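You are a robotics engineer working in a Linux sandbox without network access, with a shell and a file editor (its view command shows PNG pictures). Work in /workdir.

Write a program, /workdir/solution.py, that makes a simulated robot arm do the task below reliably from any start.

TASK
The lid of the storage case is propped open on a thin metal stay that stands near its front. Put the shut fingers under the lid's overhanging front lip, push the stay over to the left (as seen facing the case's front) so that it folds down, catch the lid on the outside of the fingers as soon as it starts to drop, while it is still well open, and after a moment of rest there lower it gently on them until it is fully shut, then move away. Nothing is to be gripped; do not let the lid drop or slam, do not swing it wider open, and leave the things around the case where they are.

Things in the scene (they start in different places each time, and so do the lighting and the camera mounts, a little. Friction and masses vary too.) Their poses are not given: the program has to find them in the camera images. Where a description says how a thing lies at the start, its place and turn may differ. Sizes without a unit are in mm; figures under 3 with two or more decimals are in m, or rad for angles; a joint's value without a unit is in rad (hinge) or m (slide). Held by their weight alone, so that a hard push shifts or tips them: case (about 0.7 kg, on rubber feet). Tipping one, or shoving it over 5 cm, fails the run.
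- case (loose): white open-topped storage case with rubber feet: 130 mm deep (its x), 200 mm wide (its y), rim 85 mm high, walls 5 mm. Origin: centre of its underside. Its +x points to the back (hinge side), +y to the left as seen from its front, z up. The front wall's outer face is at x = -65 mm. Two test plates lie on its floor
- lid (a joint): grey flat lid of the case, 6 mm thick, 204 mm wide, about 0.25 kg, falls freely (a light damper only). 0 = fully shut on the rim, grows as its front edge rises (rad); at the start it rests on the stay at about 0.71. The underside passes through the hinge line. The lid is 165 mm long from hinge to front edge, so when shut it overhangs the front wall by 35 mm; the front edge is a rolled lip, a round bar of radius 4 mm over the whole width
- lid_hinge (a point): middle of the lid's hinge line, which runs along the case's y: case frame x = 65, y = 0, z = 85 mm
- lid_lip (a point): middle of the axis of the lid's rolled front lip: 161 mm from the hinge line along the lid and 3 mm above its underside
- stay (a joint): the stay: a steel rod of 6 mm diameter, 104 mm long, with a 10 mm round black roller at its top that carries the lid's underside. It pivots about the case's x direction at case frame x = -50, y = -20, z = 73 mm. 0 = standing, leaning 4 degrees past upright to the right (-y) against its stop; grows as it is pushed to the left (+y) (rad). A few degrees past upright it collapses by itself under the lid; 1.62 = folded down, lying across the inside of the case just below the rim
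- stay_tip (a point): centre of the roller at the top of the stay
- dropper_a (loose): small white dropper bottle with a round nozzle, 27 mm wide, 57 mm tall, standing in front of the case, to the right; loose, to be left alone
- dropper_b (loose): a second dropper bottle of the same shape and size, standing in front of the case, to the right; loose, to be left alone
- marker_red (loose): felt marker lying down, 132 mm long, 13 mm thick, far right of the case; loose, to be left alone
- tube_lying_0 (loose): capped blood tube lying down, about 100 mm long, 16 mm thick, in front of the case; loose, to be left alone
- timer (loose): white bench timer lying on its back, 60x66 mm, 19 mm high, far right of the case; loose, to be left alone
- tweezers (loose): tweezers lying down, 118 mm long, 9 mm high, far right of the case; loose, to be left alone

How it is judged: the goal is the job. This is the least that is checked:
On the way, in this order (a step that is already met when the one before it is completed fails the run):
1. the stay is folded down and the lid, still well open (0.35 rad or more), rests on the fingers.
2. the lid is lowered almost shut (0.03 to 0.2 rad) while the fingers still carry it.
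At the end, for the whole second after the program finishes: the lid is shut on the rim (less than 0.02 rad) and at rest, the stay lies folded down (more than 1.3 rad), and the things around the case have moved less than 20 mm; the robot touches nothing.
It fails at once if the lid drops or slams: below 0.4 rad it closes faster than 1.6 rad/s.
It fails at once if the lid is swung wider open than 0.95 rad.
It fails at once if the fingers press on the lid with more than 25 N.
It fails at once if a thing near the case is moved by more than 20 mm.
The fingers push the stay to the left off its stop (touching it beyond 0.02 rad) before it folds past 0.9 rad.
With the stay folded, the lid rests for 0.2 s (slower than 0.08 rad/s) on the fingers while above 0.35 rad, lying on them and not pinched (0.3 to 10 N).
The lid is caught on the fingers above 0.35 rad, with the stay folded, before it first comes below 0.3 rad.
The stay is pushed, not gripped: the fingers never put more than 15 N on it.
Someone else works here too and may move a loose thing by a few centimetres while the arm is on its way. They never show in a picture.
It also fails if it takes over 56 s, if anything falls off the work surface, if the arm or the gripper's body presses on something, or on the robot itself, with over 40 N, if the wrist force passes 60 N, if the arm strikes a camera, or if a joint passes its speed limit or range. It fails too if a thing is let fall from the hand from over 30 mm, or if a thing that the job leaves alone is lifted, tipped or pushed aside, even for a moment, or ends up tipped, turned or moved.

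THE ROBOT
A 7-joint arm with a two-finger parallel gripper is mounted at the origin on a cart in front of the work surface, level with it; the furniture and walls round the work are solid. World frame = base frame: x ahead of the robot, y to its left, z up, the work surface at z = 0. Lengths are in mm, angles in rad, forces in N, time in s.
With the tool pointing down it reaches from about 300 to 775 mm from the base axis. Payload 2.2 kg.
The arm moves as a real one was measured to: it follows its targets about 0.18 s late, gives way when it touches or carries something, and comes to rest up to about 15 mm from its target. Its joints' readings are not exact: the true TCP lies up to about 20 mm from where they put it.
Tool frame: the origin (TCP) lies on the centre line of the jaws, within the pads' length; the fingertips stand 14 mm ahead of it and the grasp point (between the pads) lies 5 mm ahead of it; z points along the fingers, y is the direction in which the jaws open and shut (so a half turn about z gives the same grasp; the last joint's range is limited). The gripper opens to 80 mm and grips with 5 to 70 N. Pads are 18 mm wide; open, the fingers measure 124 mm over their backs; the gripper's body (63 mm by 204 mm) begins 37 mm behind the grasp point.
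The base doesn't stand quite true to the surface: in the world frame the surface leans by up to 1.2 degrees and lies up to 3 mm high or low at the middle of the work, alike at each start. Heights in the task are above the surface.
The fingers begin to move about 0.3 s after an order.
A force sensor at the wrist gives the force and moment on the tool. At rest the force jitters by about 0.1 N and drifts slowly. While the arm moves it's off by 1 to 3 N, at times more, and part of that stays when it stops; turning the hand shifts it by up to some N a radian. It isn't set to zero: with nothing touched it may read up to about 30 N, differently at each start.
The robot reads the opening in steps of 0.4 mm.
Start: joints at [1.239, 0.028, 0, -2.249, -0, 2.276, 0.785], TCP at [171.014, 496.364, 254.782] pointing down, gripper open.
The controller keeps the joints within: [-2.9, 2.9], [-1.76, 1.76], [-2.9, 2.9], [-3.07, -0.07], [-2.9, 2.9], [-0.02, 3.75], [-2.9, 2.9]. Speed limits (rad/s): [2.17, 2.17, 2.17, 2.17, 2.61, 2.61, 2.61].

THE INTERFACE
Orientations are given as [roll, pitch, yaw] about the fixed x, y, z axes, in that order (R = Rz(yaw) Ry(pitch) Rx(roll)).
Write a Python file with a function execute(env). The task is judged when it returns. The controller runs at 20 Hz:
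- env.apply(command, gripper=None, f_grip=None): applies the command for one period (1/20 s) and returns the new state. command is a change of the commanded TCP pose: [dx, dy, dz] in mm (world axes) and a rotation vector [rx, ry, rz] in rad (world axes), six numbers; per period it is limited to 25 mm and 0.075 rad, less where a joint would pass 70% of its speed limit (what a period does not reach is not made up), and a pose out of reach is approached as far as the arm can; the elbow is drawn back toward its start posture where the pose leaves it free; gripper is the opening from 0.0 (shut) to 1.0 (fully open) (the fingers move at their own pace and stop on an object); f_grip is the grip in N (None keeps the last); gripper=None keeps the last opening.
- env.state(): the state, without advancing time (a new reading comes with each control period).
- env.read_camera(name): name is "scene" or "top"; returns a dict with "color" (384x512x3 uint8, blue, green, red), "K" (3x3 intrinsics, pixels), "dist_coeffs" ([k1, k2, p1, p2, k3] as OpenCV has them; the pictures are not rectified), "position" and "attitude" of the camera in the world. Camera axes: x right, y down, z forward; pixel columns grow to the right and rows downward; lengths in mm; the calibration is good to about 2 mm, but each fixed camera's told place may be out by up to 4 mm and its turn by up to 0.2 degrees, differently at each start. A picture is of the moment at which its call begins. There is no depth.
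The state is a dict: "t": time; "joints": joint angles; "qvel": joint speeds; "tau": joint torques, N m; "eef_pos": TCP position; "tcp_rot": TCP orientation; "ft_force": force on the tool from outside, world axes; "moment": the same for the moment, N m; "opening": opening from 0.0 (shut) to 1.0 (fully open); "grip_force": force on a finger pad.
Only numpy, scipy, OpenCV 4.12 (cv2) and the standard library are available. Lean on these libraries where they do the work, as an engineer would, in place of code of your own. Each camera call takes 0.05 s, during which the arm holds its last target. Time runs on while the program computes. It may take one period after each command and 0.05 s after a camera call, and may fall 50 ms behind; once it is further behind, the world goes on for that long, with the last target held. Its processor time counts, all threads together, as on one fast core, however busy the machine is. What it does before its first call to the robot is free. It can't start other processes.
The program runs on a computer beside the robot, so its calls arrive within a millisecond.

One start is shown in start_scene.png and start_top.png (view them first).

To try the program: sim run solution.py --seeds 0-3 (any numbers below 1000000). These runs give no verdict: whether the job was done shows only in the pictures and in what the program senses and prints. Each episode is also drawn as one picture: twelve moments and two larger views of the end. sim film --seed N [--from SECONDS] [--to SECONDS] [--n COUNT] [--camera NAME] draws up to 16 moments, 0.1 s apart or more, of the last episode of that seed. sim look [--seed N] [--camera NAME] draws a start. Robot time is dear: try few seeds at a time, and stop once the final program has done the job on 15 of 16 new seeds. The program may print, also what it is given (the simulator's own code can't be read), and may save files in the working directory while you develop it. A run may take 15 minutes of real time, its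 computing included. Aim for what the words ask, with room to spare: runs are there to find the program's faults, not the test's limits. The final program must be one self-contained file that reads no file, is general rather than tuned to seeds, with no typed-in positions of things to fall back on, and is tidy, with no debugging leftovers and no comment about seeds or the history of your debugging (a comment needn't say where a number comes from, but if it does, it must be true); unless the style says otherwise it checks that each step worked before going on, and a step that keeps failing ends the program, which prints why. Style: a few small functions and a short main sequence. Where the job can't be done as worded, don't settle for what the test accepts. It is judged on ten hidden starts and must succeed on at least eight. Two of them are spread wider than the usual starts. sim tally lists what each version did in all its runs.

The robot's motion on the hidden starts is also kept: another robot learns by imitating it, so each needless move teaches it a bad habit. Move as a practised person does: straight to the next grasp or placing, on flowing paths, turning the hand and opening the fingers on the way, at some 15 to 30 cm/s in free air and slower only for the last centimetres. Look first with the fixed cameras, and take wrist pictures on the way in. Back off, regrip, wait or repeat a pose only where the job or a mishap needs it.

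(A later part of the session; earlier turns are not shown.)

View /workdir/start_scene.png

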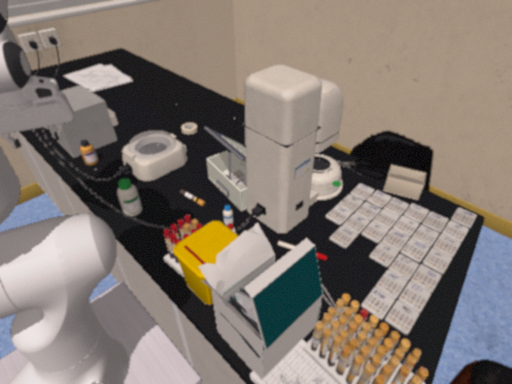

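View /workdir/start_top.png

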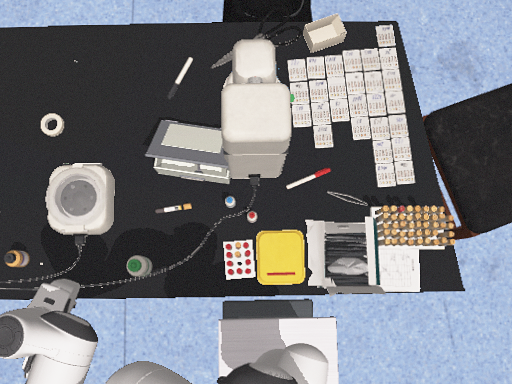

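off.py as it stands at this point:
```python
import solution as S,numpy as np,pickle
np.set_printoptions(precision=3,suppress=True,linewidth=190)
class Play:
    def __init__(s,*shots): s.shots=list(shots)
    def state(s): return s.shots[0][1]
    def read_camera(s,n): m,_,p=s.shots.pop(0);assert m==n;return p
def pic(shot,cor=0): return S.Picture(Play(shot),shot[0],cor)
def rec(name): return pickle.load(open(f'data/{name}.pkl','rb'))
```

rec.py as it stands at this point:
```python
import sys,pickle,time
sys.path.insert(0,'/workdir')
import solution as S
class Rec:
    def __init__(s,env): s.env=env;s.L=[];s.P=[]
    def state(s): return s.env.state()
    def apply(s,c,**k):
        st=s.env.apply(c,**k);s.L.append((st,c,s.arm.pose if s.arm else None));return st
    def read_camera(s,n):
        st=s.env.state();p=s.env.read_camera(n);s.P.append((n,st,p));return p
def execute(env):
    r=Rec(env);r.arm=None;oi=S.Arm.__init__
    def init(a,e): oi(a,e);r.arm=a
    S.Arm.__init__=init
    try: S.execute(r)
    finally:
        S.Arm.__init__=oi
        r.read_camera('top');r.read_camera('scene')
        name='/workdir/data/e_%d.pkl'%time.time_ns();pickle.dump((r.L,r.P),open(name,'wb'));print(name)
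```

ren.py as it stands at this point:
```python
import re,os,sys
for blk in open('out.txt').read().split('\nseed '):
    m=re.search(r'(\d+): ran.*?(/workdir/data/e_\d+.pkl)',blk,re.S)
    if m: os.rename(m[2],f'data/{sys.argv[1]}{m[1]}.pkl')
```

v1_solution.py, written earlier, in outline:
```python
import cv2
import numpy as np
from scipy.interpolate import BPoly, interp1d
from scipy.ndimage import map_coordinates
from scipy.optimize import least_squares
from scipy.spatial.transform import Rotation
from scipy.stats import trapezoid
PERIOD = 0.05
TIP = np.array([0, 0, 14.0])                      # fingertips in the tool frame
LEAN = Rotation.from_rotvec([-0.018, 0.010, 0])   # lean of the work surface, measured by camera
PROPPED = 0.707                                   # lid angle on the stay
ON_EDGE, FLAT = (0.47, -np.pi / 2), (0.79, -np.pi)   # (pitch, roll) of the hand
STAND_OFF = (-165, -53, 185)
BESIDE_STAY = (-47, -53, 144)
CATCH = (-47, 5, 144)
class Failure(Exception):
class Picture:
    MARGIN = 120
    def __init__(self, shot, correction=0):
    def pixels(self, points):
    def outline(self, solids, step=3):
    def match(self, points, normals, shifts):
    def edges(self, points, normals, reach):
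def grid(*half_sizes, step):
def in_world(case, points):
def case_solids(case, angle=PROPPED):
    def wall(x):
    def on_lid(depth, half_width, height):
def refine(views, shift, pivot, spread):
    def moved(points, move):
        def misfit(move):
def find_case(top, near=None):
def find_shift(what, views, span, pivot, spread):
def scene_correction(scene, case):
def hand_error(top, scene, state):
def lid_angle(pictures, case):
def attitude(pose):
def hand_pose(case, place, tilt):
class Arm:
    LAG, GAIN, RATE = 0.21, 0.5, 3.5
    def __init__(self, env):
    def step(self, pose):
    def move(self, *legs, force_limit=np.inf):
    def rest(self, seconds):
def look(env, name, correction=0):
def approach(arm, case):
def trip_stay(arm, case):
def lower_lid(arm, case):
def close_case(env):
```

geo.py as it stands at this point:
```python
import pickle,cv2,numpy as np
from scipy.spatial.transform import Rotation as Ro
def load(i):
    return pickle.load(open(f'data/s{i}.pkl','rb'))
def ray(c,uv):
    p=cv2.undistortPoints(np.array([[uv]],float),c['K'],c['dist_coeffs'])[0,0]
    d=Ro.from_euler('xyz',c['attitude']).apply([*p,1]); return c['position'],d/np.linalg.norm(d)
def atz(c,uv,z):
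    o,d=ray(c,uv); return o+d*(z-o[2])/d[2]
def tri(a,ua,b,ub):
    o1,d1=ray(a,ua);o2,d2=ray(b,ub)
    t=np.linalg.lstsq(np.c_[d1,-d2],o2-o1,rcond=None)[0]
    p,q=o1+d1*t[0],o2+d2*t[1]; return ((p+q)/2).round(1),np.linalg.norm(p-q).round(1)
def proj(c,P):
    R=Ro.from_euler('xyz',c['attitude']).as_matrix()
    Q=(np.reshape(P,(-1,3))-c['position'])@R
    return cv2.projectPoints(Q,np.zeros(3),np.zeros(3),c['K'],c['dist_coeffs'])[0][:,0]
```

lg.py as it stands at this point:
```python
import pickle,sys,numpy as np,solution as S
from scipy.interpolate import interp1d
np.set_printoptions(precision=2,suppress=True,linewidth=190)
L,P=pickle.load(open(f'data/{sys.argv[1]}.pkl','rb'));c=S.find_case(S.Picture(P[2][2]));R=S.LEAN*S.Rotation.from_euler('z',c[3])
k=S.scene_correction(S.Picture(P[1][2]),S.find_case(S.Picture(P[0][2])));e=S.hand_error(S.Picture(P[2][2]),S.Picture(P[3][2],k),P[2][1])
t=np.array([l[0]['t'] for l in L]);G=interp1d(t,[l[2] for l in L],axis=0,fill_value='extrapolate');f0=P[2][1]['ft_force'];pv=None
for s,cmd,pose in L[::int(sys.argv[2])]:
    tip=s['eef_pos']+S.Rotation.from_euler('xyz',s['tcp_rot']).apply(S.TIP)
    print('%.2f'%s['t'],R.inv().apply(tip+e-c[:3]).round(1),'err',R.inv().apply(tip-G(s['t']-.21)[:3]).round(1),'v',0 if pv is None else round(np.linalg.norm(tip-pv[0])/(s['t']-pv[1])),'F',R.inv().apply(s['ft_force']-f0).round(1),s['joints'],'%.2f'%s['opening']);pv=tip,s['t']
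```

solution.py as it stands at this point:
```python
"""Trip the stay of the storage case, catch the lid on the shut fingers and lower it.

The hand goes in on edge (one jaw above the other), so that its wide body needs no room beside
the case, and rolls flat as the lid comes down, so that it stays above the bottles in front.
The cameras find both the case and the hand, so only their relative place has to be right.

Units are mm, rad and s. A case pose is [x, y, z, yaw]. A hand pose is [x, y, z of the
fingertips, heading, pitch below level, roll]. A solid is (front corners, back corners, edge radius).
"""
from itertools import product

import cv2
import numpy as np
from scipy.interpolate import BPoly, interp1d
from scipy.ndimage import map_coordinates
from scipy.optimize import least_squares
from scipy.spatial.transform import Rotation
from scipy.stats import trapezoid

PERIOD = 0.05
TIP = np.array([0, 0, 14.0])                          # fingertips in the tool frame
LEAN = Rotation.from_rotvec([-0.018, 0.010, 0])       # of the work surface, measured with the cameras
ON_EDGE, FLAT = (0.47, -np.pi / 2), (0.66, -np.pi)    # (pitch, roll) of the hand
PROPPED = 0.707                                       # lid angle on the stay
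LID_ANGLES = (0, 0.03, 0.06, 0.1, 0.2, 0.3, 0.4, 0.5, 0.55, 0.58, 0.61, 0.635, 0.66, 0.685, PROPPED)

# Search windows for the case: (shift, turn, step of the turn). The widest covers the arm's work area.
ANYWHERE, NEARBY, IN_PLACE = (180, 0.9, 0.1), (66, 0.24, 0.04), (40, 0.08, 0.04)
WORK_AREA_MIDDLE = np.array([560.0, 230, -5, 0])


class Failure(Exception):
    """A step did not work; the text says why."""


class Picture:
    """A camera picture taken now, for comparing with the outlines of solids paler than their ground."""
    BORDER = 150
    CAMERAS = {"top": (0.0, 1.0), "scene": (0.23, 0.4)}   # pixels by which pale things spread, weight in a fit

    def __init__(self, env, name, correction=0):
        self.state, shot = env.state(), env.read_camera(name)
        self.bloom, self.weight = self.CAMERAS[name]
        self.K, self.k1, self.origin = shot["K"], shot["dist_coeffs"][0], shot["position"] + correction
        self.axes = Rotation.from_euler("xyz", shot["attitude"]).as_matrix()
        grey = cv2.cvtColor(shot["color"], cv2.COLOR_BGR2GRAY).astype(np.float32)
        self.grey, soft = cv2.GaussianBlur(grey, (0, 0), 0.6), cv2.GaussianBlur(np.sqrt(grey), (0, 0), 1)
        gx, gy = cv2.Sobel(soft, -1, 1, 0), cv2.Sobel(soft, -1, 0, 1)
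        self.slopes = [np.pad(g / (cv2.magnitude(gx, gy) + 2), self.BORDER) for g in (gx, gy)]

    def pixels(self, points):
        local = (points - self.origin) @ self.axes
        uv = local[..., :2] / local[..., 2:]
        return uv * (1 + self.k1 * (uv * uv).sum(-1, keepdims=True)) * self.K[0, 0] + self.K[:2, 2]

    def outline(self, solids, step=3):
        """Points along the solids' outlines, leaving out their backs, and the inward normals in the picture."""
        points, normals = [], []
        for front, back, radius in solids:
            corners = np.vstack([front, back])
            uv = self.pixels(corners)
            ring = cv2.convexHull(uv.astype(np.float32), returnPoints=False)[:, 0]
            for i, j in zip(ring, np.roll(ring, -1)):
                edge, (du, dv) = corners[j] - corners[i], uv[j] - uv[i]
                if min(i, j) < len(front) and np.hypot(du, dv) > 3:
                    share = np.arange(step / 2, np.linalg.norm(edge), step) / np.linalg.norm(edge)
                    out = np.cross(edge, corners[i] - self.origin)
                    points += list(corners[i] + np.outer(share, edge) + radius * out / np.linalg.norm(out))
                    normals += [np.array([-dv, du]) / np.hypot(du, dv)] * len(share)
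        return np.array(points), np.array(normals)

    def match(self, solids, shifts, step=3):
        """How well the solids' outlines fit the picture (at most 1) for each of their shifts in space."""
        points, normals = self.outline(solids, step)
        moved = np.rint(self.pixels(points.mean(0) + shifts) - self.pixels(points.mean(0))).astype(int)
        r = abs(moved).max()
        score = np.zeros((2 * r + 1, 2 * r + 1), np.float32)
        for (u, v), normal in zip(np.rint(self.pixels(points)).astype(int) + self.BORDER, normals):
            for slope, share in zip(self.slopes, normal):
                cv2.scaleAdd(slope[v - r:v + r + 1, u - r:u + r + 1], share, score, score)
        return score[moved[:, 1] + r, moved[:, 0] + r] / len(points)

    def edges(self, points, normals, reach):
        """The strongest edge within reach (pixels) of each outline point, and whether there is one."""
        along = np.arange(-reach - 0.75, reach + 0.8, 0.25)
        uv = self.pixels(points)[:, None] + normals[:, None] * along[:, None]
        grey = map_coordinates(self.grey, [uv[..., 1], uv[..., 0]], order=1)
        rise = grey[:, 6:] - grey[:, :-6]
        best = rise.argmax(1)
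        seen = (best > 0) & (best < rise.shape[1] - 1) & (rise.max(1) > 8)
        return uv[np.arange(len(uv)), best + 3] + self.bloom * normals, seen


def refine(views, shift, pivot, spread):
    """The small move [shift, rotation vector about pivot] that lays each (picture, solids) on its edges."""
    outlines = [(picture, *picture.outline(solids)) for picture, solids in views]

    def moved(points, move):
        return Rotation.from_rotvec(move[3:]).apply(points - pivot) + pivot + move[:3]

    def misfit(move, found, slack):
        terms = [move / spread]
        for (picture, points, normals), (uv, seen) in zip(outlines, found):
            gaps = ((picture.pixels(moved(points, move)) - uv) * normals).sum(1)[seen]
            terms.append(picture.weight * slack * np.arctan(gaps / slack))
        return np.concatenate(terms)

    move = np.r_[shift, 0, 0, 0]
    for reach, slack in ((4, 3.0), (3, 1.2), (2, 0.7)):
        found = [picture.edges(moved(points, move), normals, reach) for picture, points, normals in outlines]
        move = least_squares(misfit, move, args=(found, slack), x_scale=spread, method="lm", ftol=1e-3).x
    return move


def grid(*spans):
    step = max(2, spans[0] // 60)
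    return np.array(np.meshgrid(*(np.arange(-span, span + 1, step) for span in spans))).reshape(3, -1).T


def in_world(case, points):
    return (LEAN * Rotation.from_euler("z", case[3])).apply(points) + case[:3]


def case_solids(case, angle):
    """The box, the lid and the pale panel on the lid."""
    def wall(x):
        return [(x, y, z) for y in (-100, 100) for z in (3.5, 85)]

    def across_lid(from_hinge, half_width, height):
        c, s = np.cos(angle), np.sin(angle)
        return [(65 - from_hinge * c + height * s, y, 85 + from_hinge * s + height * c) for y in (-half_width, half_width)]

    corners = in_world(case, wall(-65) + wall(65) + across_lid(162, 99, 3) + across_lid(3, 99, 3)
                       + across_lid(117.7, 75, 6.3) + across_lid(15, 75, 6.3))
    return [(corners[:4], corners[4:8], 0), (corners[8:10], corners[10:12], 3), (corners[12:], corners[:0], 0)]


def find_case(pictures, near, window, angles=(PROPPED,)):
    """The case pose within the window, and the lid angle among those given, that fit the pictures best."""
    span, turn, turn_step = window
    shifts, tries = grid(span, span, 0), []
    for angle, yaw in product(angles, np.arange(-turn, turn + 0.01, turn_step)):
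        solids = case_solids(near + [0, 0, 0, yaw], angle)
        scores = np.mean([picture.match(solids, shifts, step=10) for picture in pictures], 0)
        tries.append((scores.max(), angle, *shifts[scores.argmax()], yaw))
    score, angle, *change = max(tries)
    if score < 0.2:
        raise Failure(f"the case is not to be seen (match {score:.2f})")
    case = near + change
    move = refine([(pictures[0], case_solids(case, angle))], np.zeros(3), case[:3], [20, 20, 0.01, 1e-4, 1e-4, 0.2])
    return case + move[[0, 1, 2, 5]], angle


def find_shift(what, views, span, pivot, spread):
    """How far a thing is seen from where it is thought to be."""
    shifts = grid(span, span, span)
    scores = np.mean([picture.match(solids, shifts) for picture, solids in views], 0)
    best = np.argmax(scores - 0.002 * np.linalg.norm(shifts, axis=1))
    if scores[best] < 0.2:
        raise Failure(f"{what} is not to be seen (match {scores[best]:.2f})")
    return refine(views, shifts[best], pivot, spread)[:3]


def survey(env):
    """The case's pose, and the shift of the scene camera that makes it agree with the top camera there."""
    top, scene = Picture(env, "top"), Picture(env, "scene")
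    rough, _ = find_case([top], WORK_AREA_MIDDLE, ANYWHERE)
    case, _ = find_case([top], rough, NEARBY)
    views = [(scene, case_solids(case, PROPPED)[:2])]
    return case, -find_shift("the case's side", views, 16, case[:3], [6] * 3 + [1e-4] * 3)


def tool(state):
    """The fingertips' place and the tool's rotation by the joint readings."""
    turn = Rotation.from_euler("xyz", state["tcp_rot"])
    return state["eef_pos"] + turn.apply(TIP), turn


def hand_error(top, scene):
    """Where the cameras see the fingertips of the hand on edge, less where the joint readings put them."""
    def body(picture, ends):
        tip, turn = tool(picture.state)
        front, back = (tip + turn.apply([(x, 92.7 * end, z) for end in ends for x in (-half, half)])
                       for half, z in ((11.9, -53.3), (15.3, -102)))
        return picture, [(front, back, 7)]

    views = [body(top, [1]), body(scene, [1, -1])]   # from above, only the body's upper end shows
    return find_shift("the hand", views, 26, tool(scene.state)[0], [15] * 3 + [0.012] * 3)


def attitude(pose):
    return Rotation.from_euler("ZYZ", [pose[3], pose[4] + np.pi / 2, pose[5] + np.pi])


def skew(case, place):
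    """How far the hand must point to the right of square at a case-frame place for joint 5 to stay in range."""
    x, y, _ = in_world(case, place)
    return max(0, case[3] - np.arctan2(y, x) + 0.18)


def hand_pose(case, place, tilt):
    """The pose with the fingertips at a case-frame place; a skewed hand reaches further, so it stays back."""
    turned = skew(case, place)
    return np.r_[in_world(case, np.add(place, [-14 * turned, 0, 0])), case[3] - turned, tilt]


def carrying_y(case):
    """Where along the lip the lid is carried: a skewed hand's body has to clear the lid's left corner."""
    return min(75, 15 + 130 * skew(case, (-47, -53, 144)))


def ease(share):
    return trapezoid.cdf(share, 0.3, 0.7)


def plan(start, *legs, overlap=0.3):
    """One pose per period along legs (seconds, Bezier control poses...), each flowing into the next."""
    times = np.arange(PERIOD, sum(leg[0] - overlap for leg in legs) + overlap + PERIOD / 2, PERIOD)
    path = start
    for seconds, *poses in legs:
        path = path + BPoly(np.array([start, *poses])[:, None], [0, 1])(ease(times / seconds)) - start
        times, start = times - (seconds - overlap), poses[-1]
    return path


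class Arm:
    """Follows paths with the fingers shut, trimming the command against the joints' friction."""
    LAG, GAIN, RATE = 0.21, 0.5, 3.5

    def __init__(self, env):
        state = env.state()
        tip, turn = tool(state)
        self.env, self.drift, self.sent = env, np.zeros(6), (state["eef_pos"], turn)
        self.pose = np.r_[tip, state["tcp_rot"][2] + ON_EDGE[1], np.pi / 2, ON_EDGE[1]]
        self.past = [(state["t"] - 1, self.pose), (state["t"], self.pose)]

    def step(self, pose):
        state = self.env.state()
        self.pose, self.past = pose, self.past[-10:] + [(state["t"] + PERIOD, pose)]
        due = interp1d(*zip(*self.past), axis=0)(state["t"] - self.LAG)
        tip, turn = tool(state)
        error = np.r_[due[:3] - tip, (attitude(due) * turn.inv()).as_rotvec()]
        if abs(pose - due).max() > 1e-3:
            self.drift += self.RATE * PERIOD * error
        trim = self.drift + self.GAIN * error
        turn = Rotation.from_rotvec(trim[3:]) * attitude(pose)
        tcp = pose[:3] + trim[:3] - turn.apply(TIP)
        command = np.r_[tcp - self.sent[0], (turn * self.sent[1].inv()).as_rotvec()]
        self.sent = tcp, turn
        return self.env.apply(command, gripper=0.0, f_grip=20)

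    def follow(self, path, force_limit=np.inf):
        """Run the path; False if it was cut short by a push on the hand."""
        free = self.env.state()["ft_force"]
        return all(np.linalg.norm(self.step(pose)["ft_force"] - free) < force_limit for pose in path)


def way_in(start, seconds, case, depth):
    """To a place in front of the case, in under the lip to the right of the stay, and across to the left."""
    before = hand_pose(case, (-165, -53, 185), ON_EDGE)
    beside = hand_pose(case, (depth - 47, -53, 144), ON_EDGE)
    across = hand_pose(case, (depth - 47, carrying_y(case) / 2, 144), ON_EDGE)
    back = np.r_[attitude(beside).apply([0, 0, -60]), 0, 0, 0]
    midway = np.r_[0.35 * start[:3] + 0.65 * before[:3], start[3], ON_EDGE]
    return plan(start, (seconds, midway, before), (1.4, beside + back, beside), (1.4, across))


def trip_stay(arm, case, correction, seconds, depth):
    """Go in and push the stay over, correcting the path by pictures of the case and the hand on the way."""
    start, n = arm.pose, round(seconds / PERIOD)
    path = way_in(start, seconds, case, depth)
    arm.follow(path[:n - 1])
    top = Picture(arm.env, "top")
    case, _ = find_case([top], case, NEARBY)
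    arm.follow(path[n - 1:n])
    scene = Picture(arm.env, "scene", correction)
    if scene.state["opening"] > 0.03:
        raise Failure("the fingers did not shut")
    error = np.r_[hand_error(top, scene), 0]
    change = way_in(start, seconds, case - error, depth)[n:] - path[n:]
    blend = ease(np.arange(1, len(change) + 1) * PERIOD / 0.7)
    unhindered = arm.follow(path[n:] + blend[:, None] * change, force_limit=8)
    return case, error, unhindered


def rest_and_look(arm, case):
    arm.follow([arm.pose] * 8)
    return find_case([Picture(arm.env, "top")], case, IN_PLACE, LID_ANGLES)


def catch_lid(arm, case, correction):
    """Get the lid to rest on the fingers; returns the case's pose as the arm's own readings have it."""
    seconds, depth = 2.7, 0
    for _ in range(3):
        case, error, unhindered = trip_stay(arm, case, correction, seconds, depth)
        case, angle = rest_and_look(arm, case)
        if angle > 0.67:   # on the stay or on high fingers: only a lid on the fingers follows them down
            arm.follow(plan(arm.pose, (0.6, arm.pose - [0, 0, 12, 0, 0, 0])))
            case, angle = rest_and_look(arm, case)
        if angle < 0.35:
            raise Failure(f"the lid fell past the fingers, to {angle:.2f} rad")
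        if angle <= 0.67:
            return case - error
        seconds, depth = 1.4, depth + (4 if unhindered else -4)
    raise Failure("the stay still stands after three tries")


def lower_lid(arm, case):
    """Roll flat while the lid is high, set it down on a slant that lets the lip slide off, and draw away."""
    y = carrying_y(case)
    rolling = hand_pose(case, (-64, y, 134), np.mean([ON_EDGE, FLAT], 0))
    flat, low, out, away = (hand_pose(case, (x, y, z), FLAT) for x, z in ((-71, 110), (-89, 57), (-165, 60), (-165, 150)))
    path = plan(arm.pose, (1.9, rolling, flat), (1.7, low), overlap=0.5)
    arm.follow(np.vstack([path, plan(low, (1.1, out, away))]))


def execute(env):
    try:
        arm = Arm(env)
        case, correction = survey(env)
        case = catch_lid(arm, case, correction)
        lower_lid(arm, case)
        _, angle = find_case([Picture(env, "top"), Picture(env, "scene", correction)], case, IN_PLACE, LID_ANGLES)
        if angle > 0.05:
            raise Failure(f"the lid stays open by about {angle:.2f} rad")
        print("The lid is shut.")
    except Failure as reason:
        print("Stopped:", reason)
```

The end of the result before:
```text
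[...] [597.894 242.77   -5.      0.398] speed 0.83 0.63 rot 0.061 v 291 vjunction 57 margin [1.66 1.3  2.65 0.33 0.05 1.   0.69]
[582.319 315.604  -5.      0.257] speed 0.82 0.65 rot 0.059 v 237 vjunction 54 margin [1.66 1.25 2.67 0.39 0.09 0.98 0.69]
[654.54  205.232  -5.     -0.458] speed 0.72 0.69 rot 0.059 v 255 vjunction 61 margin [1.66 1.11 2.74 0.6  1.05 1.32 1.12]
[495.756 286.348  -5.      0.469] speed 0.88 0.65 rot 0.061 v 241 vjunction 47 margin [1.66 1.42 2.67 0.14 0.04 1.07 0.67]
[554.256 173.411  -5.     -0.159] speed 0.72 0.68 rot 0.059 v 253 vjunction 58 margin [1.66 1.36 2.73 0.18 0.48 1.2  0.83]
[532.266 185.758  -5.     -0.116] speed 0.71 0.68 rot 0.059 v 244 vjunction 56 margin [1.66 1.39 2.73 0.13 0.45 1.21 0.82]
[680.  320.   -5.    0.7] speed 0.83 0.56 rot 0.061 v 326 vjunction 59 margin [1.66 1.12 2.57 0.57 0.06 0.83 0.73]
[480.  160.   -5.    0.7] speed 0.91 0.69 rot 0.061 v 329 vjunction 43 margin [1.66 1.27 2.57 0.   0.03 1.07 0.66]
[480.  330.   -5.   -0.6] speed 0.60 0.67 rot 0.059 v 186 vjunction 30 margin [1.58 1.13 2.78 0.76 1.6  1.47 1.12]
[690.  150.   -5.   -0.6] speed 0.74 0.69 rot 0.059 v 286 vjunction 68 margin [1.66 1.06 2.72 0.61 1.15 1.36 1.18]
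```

```bash
cd /workdir; python3 - <<'E'
s=open('solution.py').read()
def rep(a,b):
    global s
    assert a in s,a
    s=s.replace(a,b)
rep("LID_ANGLES = (0, 0.03, 0.06, 0.1, 0.2,","LID_ANGLES = (0, 0.04, 0.08, 0.13, 0.2,")
rep("np.arctan2(y, x) + 0.18)","np.arctan2(y, x) + 0.2)")
rep('''def ease(share):''','''def waiting_x(case):
    """How far in front of the case's middle the hand keeps clear of it, less if that crowds the arm's base."""
    return -np.clip(np.hypot(case[0], case[1]) - 430, 125, 165)


def ease(share):''')
rep("(-165, -53, 185)","(waiting_x(case), -53, 185)")
rep('''    y = carrying_y(case)
''','''    y, clear = carrying_y(case), waiting_x(case)
''')
rep("(-165, 60), (-165, 150)","(clear, 60), (clear, 150)")
open('solution.py','w').write(s)
E
cat > ev.py <<'E'
from off import *
import sys,cv2,tv2,mv
E
cat > ev.py <<'E'
from off import *
import sys,cv2
from scipy.interpolate import interp1d
last={};orf=S.refine
def rf(views,shift,pivot,spread):
    m=orf(views,shift,pivot,spread);last.update(views=views,pivot=pivot,move=m);return m
S.refine=rf
def overlay(shot,n,k,h):
    p,solids=last['views'][n];P,N=p.outline(solids);m=last['move'];P=S.Rotation.from_rotvec(m[3:]).apply(P-last['pivot'])+last['pivot']+m[:3];u=p.pixels(P)
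    o=np.round(u.mean(0)-h).astype(int).clip(0);im=cv2.resize(shot[2]['color'][o[1]:o[1]+2*h,o[0]:o[0]+2*h],(300,300),interpolation=cv2.INTER_CUBIC);k=150/h
    for a in u[::2]: cv2.circle(im,tuple(np.round((a-o+.5)*k-.5).astype(int)),1,(0,0,255),-1)
    return im
def crop(shot,c,h):
    o=np.round(pic(shot).pixels(c)-h).astype(int).clip(0);return cv2.resize(shot[2]['color'][o[1]:o[1]+2*h,o[0]:o[0]+2*h],(300,300),interpolation=cv2.INTER_CUBIC)
rows=[]
for k in sys.argv[2:]:
    L,P=rec(sys.argv[1]+k);c,cor=S.survey(Play(*P[:2]));top=pic(P[2]);c2,_=S.find_case([top],c,S.NEARBY);e=S.hand_error(top,pic(P[3],cor))
    ims=[overlay(P[2],0,0,25),overlay(P[3],1,0,50)];R=S.LEAN*S.Rotation.from_euler('z',c2[3]);loc=lambda a,b:np.r_[R.inv().apply(a[:3]-b[:3])[:2].round(1),round(a[3]-b[3],3)]
    c3,a=S.find_case([pic(P[-5])],c2,S.IN_PLACE,S.LID_ANGLES);c4,b=S.find_case([pic(P[-4]),pic(P[-3],cor)],c3,S.IN_PLACE,S.LID_ANGLES);c4,_=S.find_case([pic(P[-4])],c3,S.IN_PLACE,(0,))
    t=np.array([l[0]['t'] for l in L]);G=interp1d(t,[l[2] for l in L],axis=0,fill_value='extrapolate');tip=np.array([S.tool(l[0])[0] for l in L]);E=R.inv().apply(tip-G(t-.21)[:,:3]);tc=P[-5][1]['t']
    w1=(t>tc-1.6)&(t<tc);w2=(t>tc+1.6)&(t<tc+3.4);Q=np.array([l[0]['joints'] for l in L])
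    print(k,c[[0,1,3]].round(2),'n',len(P),'moved',loc(c2,c),'hand',e.round(1),'catch',a,loc(c3,c2),'end',b,loc(c4,c2),'err push',E[w1][:,[0,2]].min(0).round(1),E[w1][:,[0,2]].max(0).round(1),'low x',E[w2,0].min().round(1),E[w2,0].max().round(1),'q4 %.2f q5 %.2f'%(Q[:,3].min(),Q[:,4].min()))
    mid=S.in_world(c,[-90,-20,60]);ims+=[crop(P[-5],c2[:3]+[0,0,100],55),crop(P[0],mid,90),crop(P[-2],mid,90),crop(P[-1],mid,70)];cv2.putText(ims[0],k,(5,25),0,.9,(0,255,255),2);rows.append(np.hstack(ims))
cv2.imwrite('t.png',np.vstack(rows))
E
sim run rec.py --seeds 0-1 > out.txt; python3 ren.py q; cat out.txt | grep -v pkl;  sim run rec.py --seeds 4-7 > out.txt; python3 ren.py q; cat out.txt | grep -v pkl; python3 ev.py q 0 1 4 5 6 7
```

View /workdir/t.png

```text
seed 0: ran (11.57 s, 0.32 s of it while the program computed)
  peaks (forces smoothed over 0.04 s; joint_speed as a share of its limit): {'wrist_N': 1.85, 'joint_speed': 0.51}
  printed:
    The lid is shut.
seed 1: ran (11.6 s, 0.35 s of it while the program computed)
  peaks (forces smoothed over 0.04 s; joint_speed as a share of its limit): {'wrist_N': 4.41, 'joint_speed': 0.57}
  printed:
    The lid is shut.
seed 0 drawn, picture: /workdir/pics/film_43_0.png
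seed 1 drawn, picture: /workdir/pics/film_43_1.png
2 run
seed 4: ran (7.1 s, 0.15 s of it while the program computed)
  peaks (forces smoothed over 0.04 s; joint_speed as a share of its limit): {'wrist_N': 1.5, 'joint_speed': 0.57}
  printed:
    Stopped: the lid fell past the fingers, to 0.30 rad
seed 5: ran (11.6 s, 0.35 s of it while the program computed)
  peaks (forces smoothed over 0.04 s; joint_speed as a share of its limit): {'wrist_N': 2.25, 'joint_speed': 0.58}
  printed:
    The lid is shut.
seed 6: ran (11.57 s, 0.32 s of it while the program computed)
  peaks (forces smoothed over 0.04 s; joint_speed as a share of its limit): {'wrist_N': 2.36, 'joint_speed': 0.57}
  printed:
    The lid is shut.
seed 7: ran (11.56 s, 0.31 s of it while the program computed)
  peaks (forces smoothed over 0.04 s; joint_speed as a share of its limit): {'wrist_N': 1.69, 'joint_speed': 0.49}
  printed:
    The lid is shut.
seed 4 drawn, picture: /workdir/pics/film_47_4.png
seed 5 drawn, picture: /workdir/pics/film_47_5.png
seed 6 drawn, picture: /workdir/pics/film_47_6.png
seed 7 drawn, picture: /workdir/pics/film_47_7.png
4 run
0 [633.99 236.96  -0.02] n 9 moved [ 0.  0. -0.] hand [-1.5  0.6 -5.4] catch 0.635 [-0.5   -0.2    0.002] end 0 [-0.1  0.8 -0. ] err push [-1.3 -1.8] [ 0.5 -0.5] low x -1.2 4.2 q4 -2.66 q5 -2.52
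1 [634.62 292.17   0.56] n 9 moved [0. 0. 0.] hand [-7.9  5.1 -4.7] catch 0.635 [ 0.2    0.    -0.002] end 0.04 [ 2.8   2.1  -0.05] err push [-0.7 -5.2] [5.8 1.2] low x -5.3 5.2 q4 -2.62 q5 -2.74
Traceback (most recent call last):
  File "/workdir/ev.py", line 19, in <module>
    c3,a=S.find_case([pic(P[-5])],c2,S.IN_PLACE,S.LID_ANGLES);c4,b=S.find_case([pic(P[-4]),pic(P[-3],cor)],c3,S.IN_PLACE,S.LID_ANGLES);c4,_=S.find_case([pic(P[-4])],c3,S.IN_PLACE,(0,))
                                                                                                                                            ~~~~~~~~~~~^^^^^^^^^^^^^^^^^^^^^^^^^^^^^^^^^
  File "/workdir/solution.py", line 148, in find_case
    raise Failure(f"the case is not to be seen (match {score:.2f})")
solution.Failure: the case is not to be seen (match 0.19)
```

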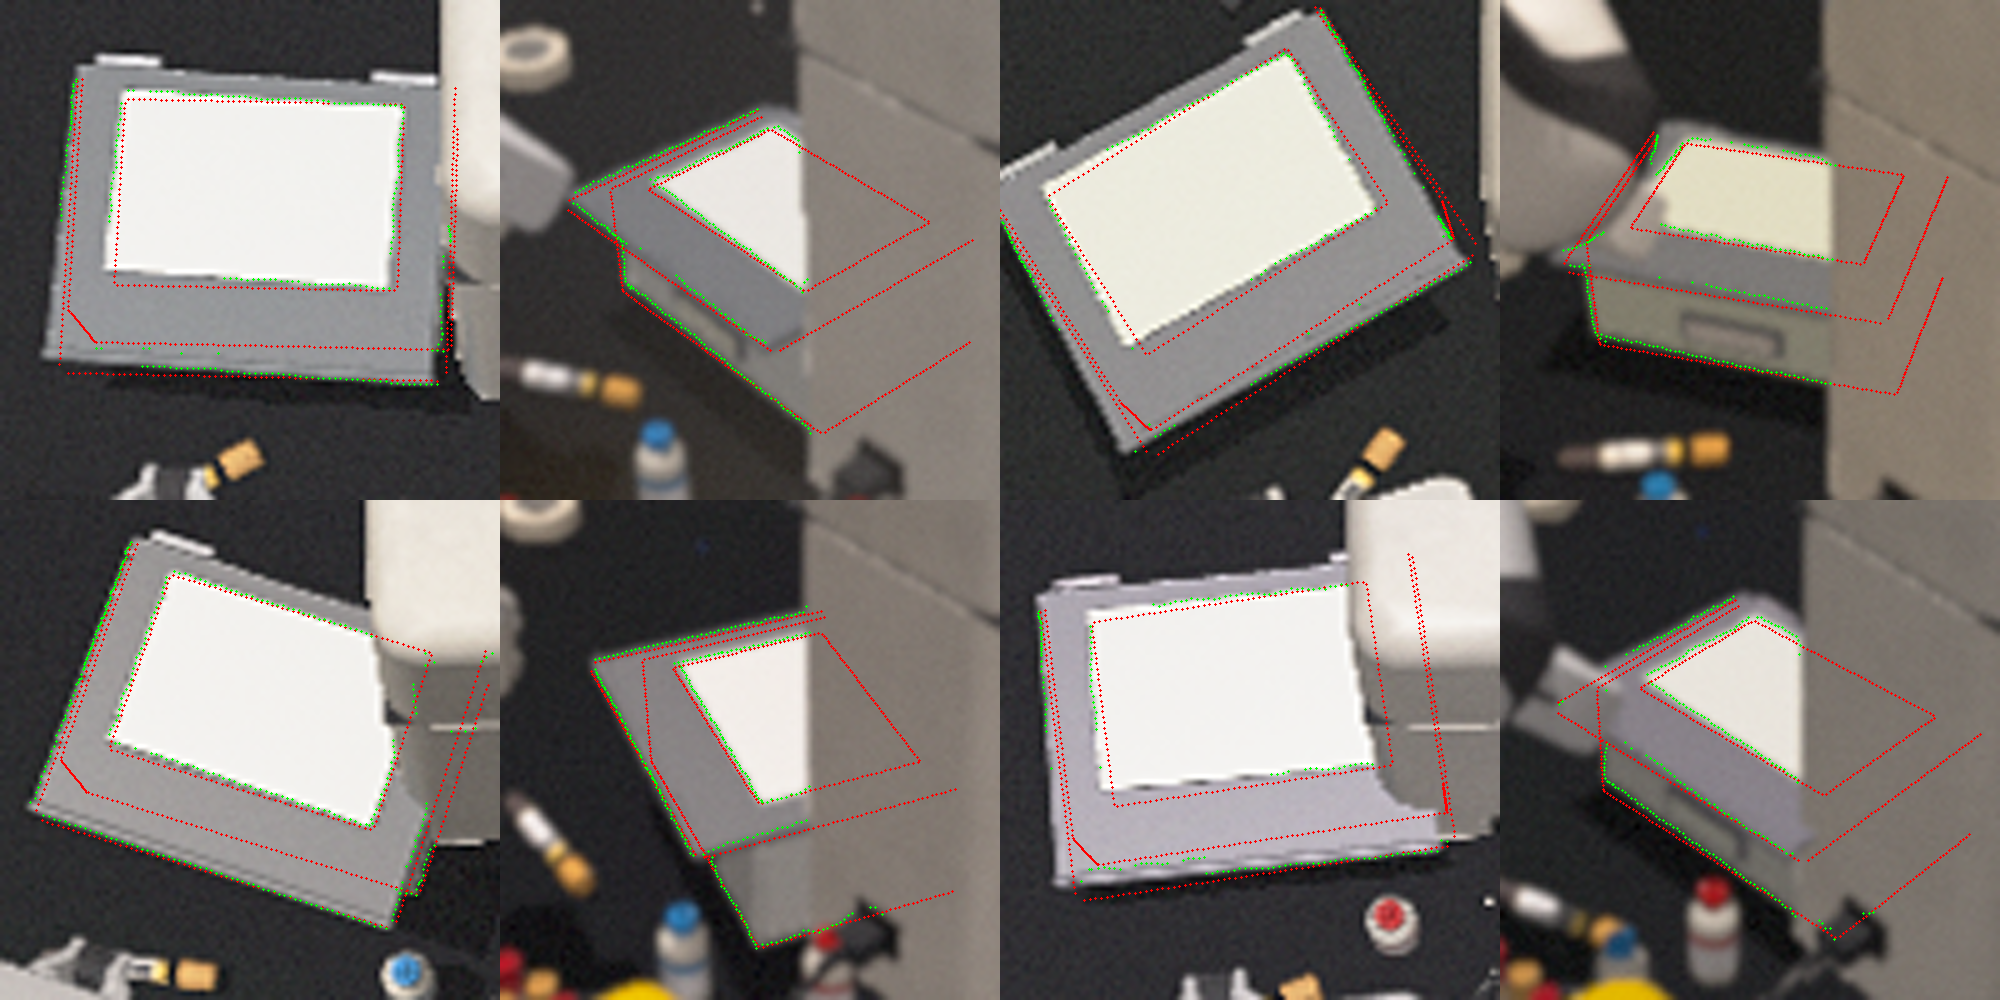

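```bash
cd /workdir; cat > d4.py <<'E'
from off import *
import cv2
L,P=rec('q4');c,cor=S.survey(Play(*P[:2]));top=pic(P[4]);print(c,S.find_case([pic(P[2])],c,S.NEARBY),S.hand_error(pic(P[2]),pic(P[3],cor)))
sh=S.grid(40,40,0)
for a in S.LID_ANGLES:
    s=top.match(S.case_solids(c,a),sh,10);print(a,round(s.max(),2),sh[s.argmax()],round(s[len(s)//2],2))
cv2.imwrite('t.png',np.hstack([cv2.resize(P[j][2]['color'][90:230,120:260],None,fx=4.5,fy=4.5,interpolation=cv2.INTER_CUBIC) for j in(2,4,6)]))
E
python3 d4.py
```

View /workdir/t.png

```text
[635.645 239.349  -5.      0.146] (array([635.689, 239.3  ,  -5.   ,   0.146]), 0.707) [-8.814  1.018 -4.396]
0 0.3 [14 10  0] 0.11
0.04 0.31 [14 10  0] 0.09
0.08 0.3 [14 10  0] 0.09
0.13 0.29 [14 10  0] 0.09
0.2 0.3 [16 10  0] 0.2
0.3 0.33 [10  8  0] 0.18
0.4 0.35 [0 4 0] 0.27
0.5 0.28 [0 4 0] 0.24
0.55 0.28 [0 2 0] 0.27
0.58 0.3 [0 2 0] 0.29
0.61 0.32 [2 2 0] 0.3
0.635 0.34 [0 0 0] 0.34
0.66 0.34 [-4  0  0] 0.29
0.685 0.29 [-6  0  0] 0.28
0.707 0.29 [0 0 0] 0.29
```

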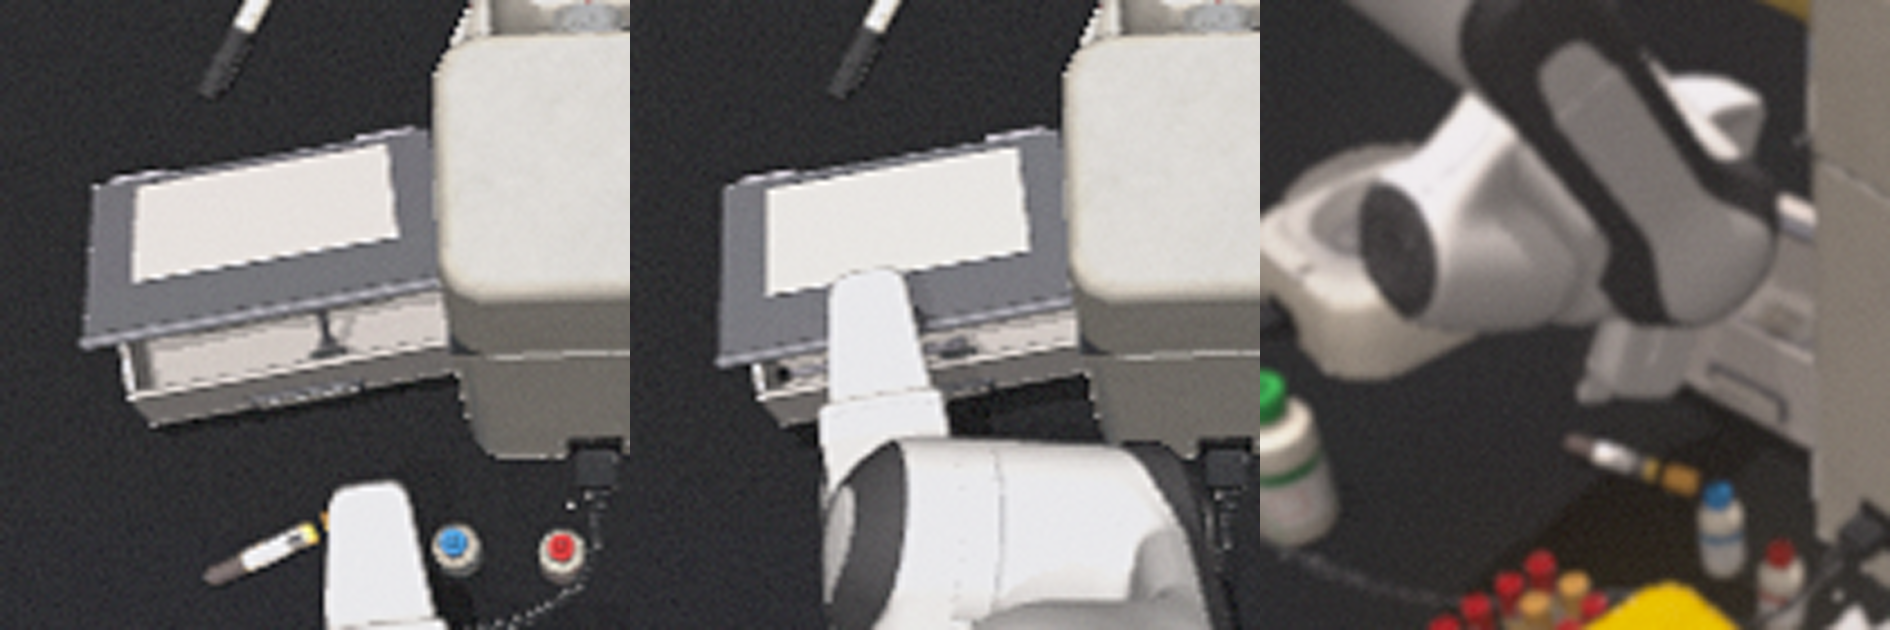

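```bash
cd /workdir; python3 - <<'E'
s=open('solution.py').read()
def rep(a,b):
    global s
    assert a in s,a
    s=s.replace(a,b)
rep('''fingertips, heading, pitch below level, roll]. A solid is (front corners, back corners, edge radius).''','''fingertips, heading, pitch below level, roll].''')
rep("from itertools import product\n","from collections import namedtuple\nfrom itertools import product\n")
rep('''

class Failure''','''
# A convex body by its corners and edge radius. Its back face's edges are never looked for.
Solid = namedtuple("Solid", "front back radius front_shows", defaults=(0, True))


class Failure''')
rep('''"""Points along the solids' outlines, leaving out their backs, and the inward normals in the picture."""''','''"""Points along the solids' outlines, and the outlines' inward normals in the picture."""''')
rep("for front, back, radius in solids:","for front, back, radius, front_shows in solids:")
rep('''                if min(i, j) < len(front) and np.hypot(du, dv) > 3:''','''                ends_in_front = int(i < len(front)) + int(j < len(front))
                if 0 < ends_in_front <= 1 + front_shows and np.hypot(du, dv) > 3:''')
rep('''"""The box, the lid and the pale panel on the lid."""''','''"""The box, the lid (whose lip has no steady contrast) and the pale panel on the lid."""''')
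rep('''    return [(corners[:4], corners[4:8], 0), (corners[8:10], corners[10:12], 3), (corners[12:], corners[:0], 0)]''','''    front, back, lip, hinge, panel = np.split(corners, [4, 8, 10, 12])
    return [Solid(front, back), Solid(lip, hinge, 3, front_shows=False), Solid(panel, panel[:0])]''')
rep("[(front, back, 7)]","[Solid(front, back, 7)]")
open('solution.py','w').write(s)
E
cat > tv3.py <<'E'
from off import *
import v1_solution as V
from geo import load
sh=S.grid(40,40,0)
def prof(ps,c):
    return np.array([max(np.mean([p.match(S.case_solids(c+[0,0,0,y],a),sh,10) for p in ps],0).max() for y in(-.08,-.04,0,.04,.08)) for a in S.LID_ANGLES])
np.set_printoptions(precision=2);print(np.array(S.LID_ANGLES))
for k in 'r0 r1 r2 r3 q0 q1 q4 q5 q6 q7'.split():
    L,P=rec(k);c,cor=S.survey(Play(*P[:2]));print(k,prof([pic(P[4])],c))
    if len(P)>7: print('   end',prof([pic(P[5]),pic(P[6],cor)],c))
for i in range(32):
    d=load(i);sh0=[(n,None,d[n][0]) for n in('top','scene')];c,cor=S.survey(Play(*sh0));c0=V.find_case(V.Picture(d['top'][0]));k0=V.scene_correction(V.Picture(d['scene'][0]),c0)
    top=pic(sh0[0]);g=S.grid(180,180,0);sc=np.max([top.match(S.case_solids(S.WORK_AREA_MIDDLE+[0,0,0,y],.707),g,10) for y in np.arange(-.9,.91,.1)],0);far=np.linalg.norm(g+S.WORK_AREA_MIDDLE[:3]-c[:3],axis=1)>60
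    g2=S.grid(66,66,0);s2=np.max([top.match(S.case_solids(c+[0,0,0,y],.707),g2,10) for y in np.arange(-.22,.23,.04)],0)
    print(i,c-c0,cor-k0,'wide %.2f/%.2f near %.2f/%.2f'%(sc[~far].max(),sc[far].max(),s2.max(),s2[np.linalg.norm(g2,axis=1)>12].max()))
E
python3 tv3.py
```

```text
[0.   0.04 0.08 0.13 0.2  0.3  0.4  0.5  0.55 0.58 0.61 0.64 0.66 0.69 0.71]
r0 [0.28 0.3  0.3  0.31 0.31 0.34 0.36 0.38 0.41 0.42 0.42 0.41 0.41 0.39 0.36]
   end [0.5  0.49 0.48 0.46 0.42 0.38 0.33 0.31 0.3  0.29 0.29 0.29 0.29 0.28 0.27]
r1 [0.51 0.5  0.49 0.52 0.55 0.54 0.59 0.61 0.65 0.68 0.7  0.71 0.71 0.68 0.66]
   end [0.5  0.5  0.5  0.49 0.48 0.46 0.46 0.44 0.43 0.42 0.35 0.36 0.36 0.35 0.34]
r2 [0.3  0.31 0.32 0.33 0.34 0.36 0.4  0.43 0.45 0.49 0.51 0.52 0.53 0.51 0.49]
   end [0.5  0.49 0.48 0.46 0.45 0.41 0.37 0.31 0.29 0.28 0.28 0.28 0.28 0.28 0.28]
r3 [0.34 0.34 0.34 0.34 0.33 0.35 0.34 0.35 0.36 0.38 0.39 0.39 0.38 0.37 0.34]
   end [0.44 0.45 0.43 0.41 0.38 0.36 0.31 0.28 0.28 0.28 0.28 0.27 0.26 0.26 0.26]
q0 [0.27 0.28 0.29 0.3  0.31 0.34 0.36 0.38 0.41 0.41 0.42 0.42 0.41 0.4  0.37]
   end [0.49 0.49 0.47 0.44 0.4  0.38 0.33 0.31 0.3  0.3  0.3  0.3  0.29 0.28 0.28]
q1 [0.52 0.51 0.5  0.52 0.55 0.54 0.58 0.59 0.62 0.66 0.69 0.7  0.69 0.68 0.66]
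   end [0.51 0.52 0.51 0.5  0.49 0.48 0.47 0.45 0.43 0.42 0.37 0.37 0.36 0.35 0.34]
q4 [0.3  0.32 0.32 0.34 0.33 0.35 0.34 0.33 0.33 0.37 0.38 0.39 0.39 0.38 0.36]
q5 [0.5  0.51 0.53 0.54 0.54 0.55 0.58 0.62 0.66 0.68 0.69 0.7  0.71 0.69 0.68]
   end [0.59 0.59 0.58 0.56 0.53 0.51 0.48 0.47 0.45 0.43 0.41 0.4  0.39 0.4  0.39]
q6 [0.46 0.46 0.48 0.49 0.51 0.52 0.53 0.57 0.58 0.63 0.66 0.67 0.66 0.65 0.63]
   end [0.59 0.59 0.57 0.54 0.51 0.49 0.44 0.42 0.41 0.39 0.37 0.36 0.35 0.35 0.37]
q7 [0.41 0.41 0.41 0.42 0.45 0.47 0.49 0.55 0.59 0.63 0.65 0.64 0.63 0.62 0.58]
   end [0.66 0.65 0.63 0.61 0.58 0.52 0.46 0.42 0.4  0.38 0.37 0.36 0.35 0.35 0.36]
0 [-0.24  0.05  0.   -0.  ] [-0.42  0.21  0.  ] wide 0.49/0.32 near 0.54/0.43
1 [-0.14 -0.08 -0.   -0.  ] [ 0.26  0.18 -0.38] wide 0.66/0.35 near 0.78/0.51
2 [-0.07  0.    0.   -0.  ] [ 1.48  2.76 -2.55] wide 0.55/0.33 near 0.57/0.38
3 [-0.   -0.05  0.   -0.  ] [ 0.76  1.29 -1.17] wide 0.44/0.34 near 0.48/0.35
4 [-0.15 -0.04 -0.   -0.  ] [ 0.    0.49 -0.53] wide 0.39/0.29 near 0.47/0.44
5 [-0.11 -0.06 -0.   -0.  ] [ 0.68  1.44 -1.74] wide 0.77/0.36 near 0.79/0.54
6 [-0.14 -0.02  0.   -0.  ] [ 0.19  0.67 -0.64] wide 0.73/0.34 near 0.76/0.49
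7 [ 0.12 -0.04 -0.   -0.  ] [ 3.28  4.94 -5.1 ] wide 0.62/0.35 near 0.68/0.42
8 [ 0.05  0.    0.   -0.  ] [ 2.05  3.33 -3.22] wide 0.74/0.25 near 0.74/0.52
9 [-0.21  0.02  0.   -0.  ] [-1.15 -0.93  1.05] wide 0.48/0.36 near 0.50/0.34
10 [-0.04 -0.05  0.   -0.  ] [ 2.    2.88 -2.17] wide 0.43/0.36 near 0.51/0.39
11 [-0.42 -0.01  0.   -0.  ] [ 0.64  1.63 -1.57] wide 0.60/0.32 near 0.62/0.43
12 [-0.07  0.02 -0.   -0.  ] [ 2.64  4.38 -4.65] wide 0.58/0.39 near 0.59/0.42
13 [-0.08 -0.04  0.   -0.  ] [-0.46 -0.63  0.51] wide 0.55/0.34 near 0.56/0.42
14 [ 0.02 -0.01  0.   -0.  ] [ 1.86  3.   -2.62] wide 0.74/0.37 near 0.79/0.55
15 [-0.16  0.06 -0.   -0.  ] [ 1.77  2.78 -2.8 ] wide 0.63/0.36 near 0.61/0.42
16 [-0.08 -0.03  0.   -0.  ] [ 1.78  3.25 -3.08] wide 0.61/0.34 near 0.62/0.44
17 [-0.21 -0.03 -0.   -0.  ] [ 0.7   1.29 -1.09] wide 0.65/0.38 near 0.74/0.50
18 [-0.16  0.09 -0.   -0.  ] [ 2.19  3.48 -3.16] wide 0.44/0.37 near 0.54/0.39
19 [-0.08 -0.11 -0.   -0.  ] [ 1.55  2.31 -2.27] wide 0.51/0.35 near 0.54/0.39
20 [0.01 0.04 0.   0.  ] [ 0.84  1.33 -1.35] wide 0.56/0.28 near 0.59/0.40
21 [-0.15  0.06  0.   -0.  ] [-0.06  0.2   0.06] wide 0.56/0.33 near 0.60/0.40
22 [-0.11 -0.05  0.   -0.  ] [ 0.81  1.83 -2.14] wide 0.71/0.35 near 0.79/0.58
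23 [-0.12  0.01 -0.   -0.  ] [ 1.66  3.42 -2.92] wide 0.62/0.34 near 0.63/0.44
24 [-0.1  -0.03  0.   -0.  ] [-0.63 -1.35  0.74] wide 0.69/0.29 near 0.75/0.55
25 [-0.59 -0.23 -0.   -0.  ] [-1.32 -1.5   0.91] wide 0.68/0.31 near 0.72/0.52
26 [ 0.04 -0.01 -0.   -0.  ] [ 2.92  4.05 -4.13] wide 0.49/0.38 near 0.53/0.37
27 [-0.01 -0.03 -0.   -0.  ] [ 0.33  0.78 -0.81] wide 0.45/0.35 near 0.55/0.41
28 [-0.09  0.09  0.    0.  ] [-1.04 -1.46  1.33] wide 0.46/0.36 near 0.48/0.35
29 [-0.05 -0.06 -0.   -0.  ] [ 0.94  1.24 -1.49] wide 0.51/0.33 near 0.52/0.36
30 [-0.12  0.06 -0.   -0.  ] [ 3.12  4.95 -4.91] wide 0.55/0.39 near 0.61/0.42
31 [-0.09  0.02  0.   -0.  ] [ 0.95  1.41 -0.85] wide 0.55/0.33 near 0.63/0.41
```

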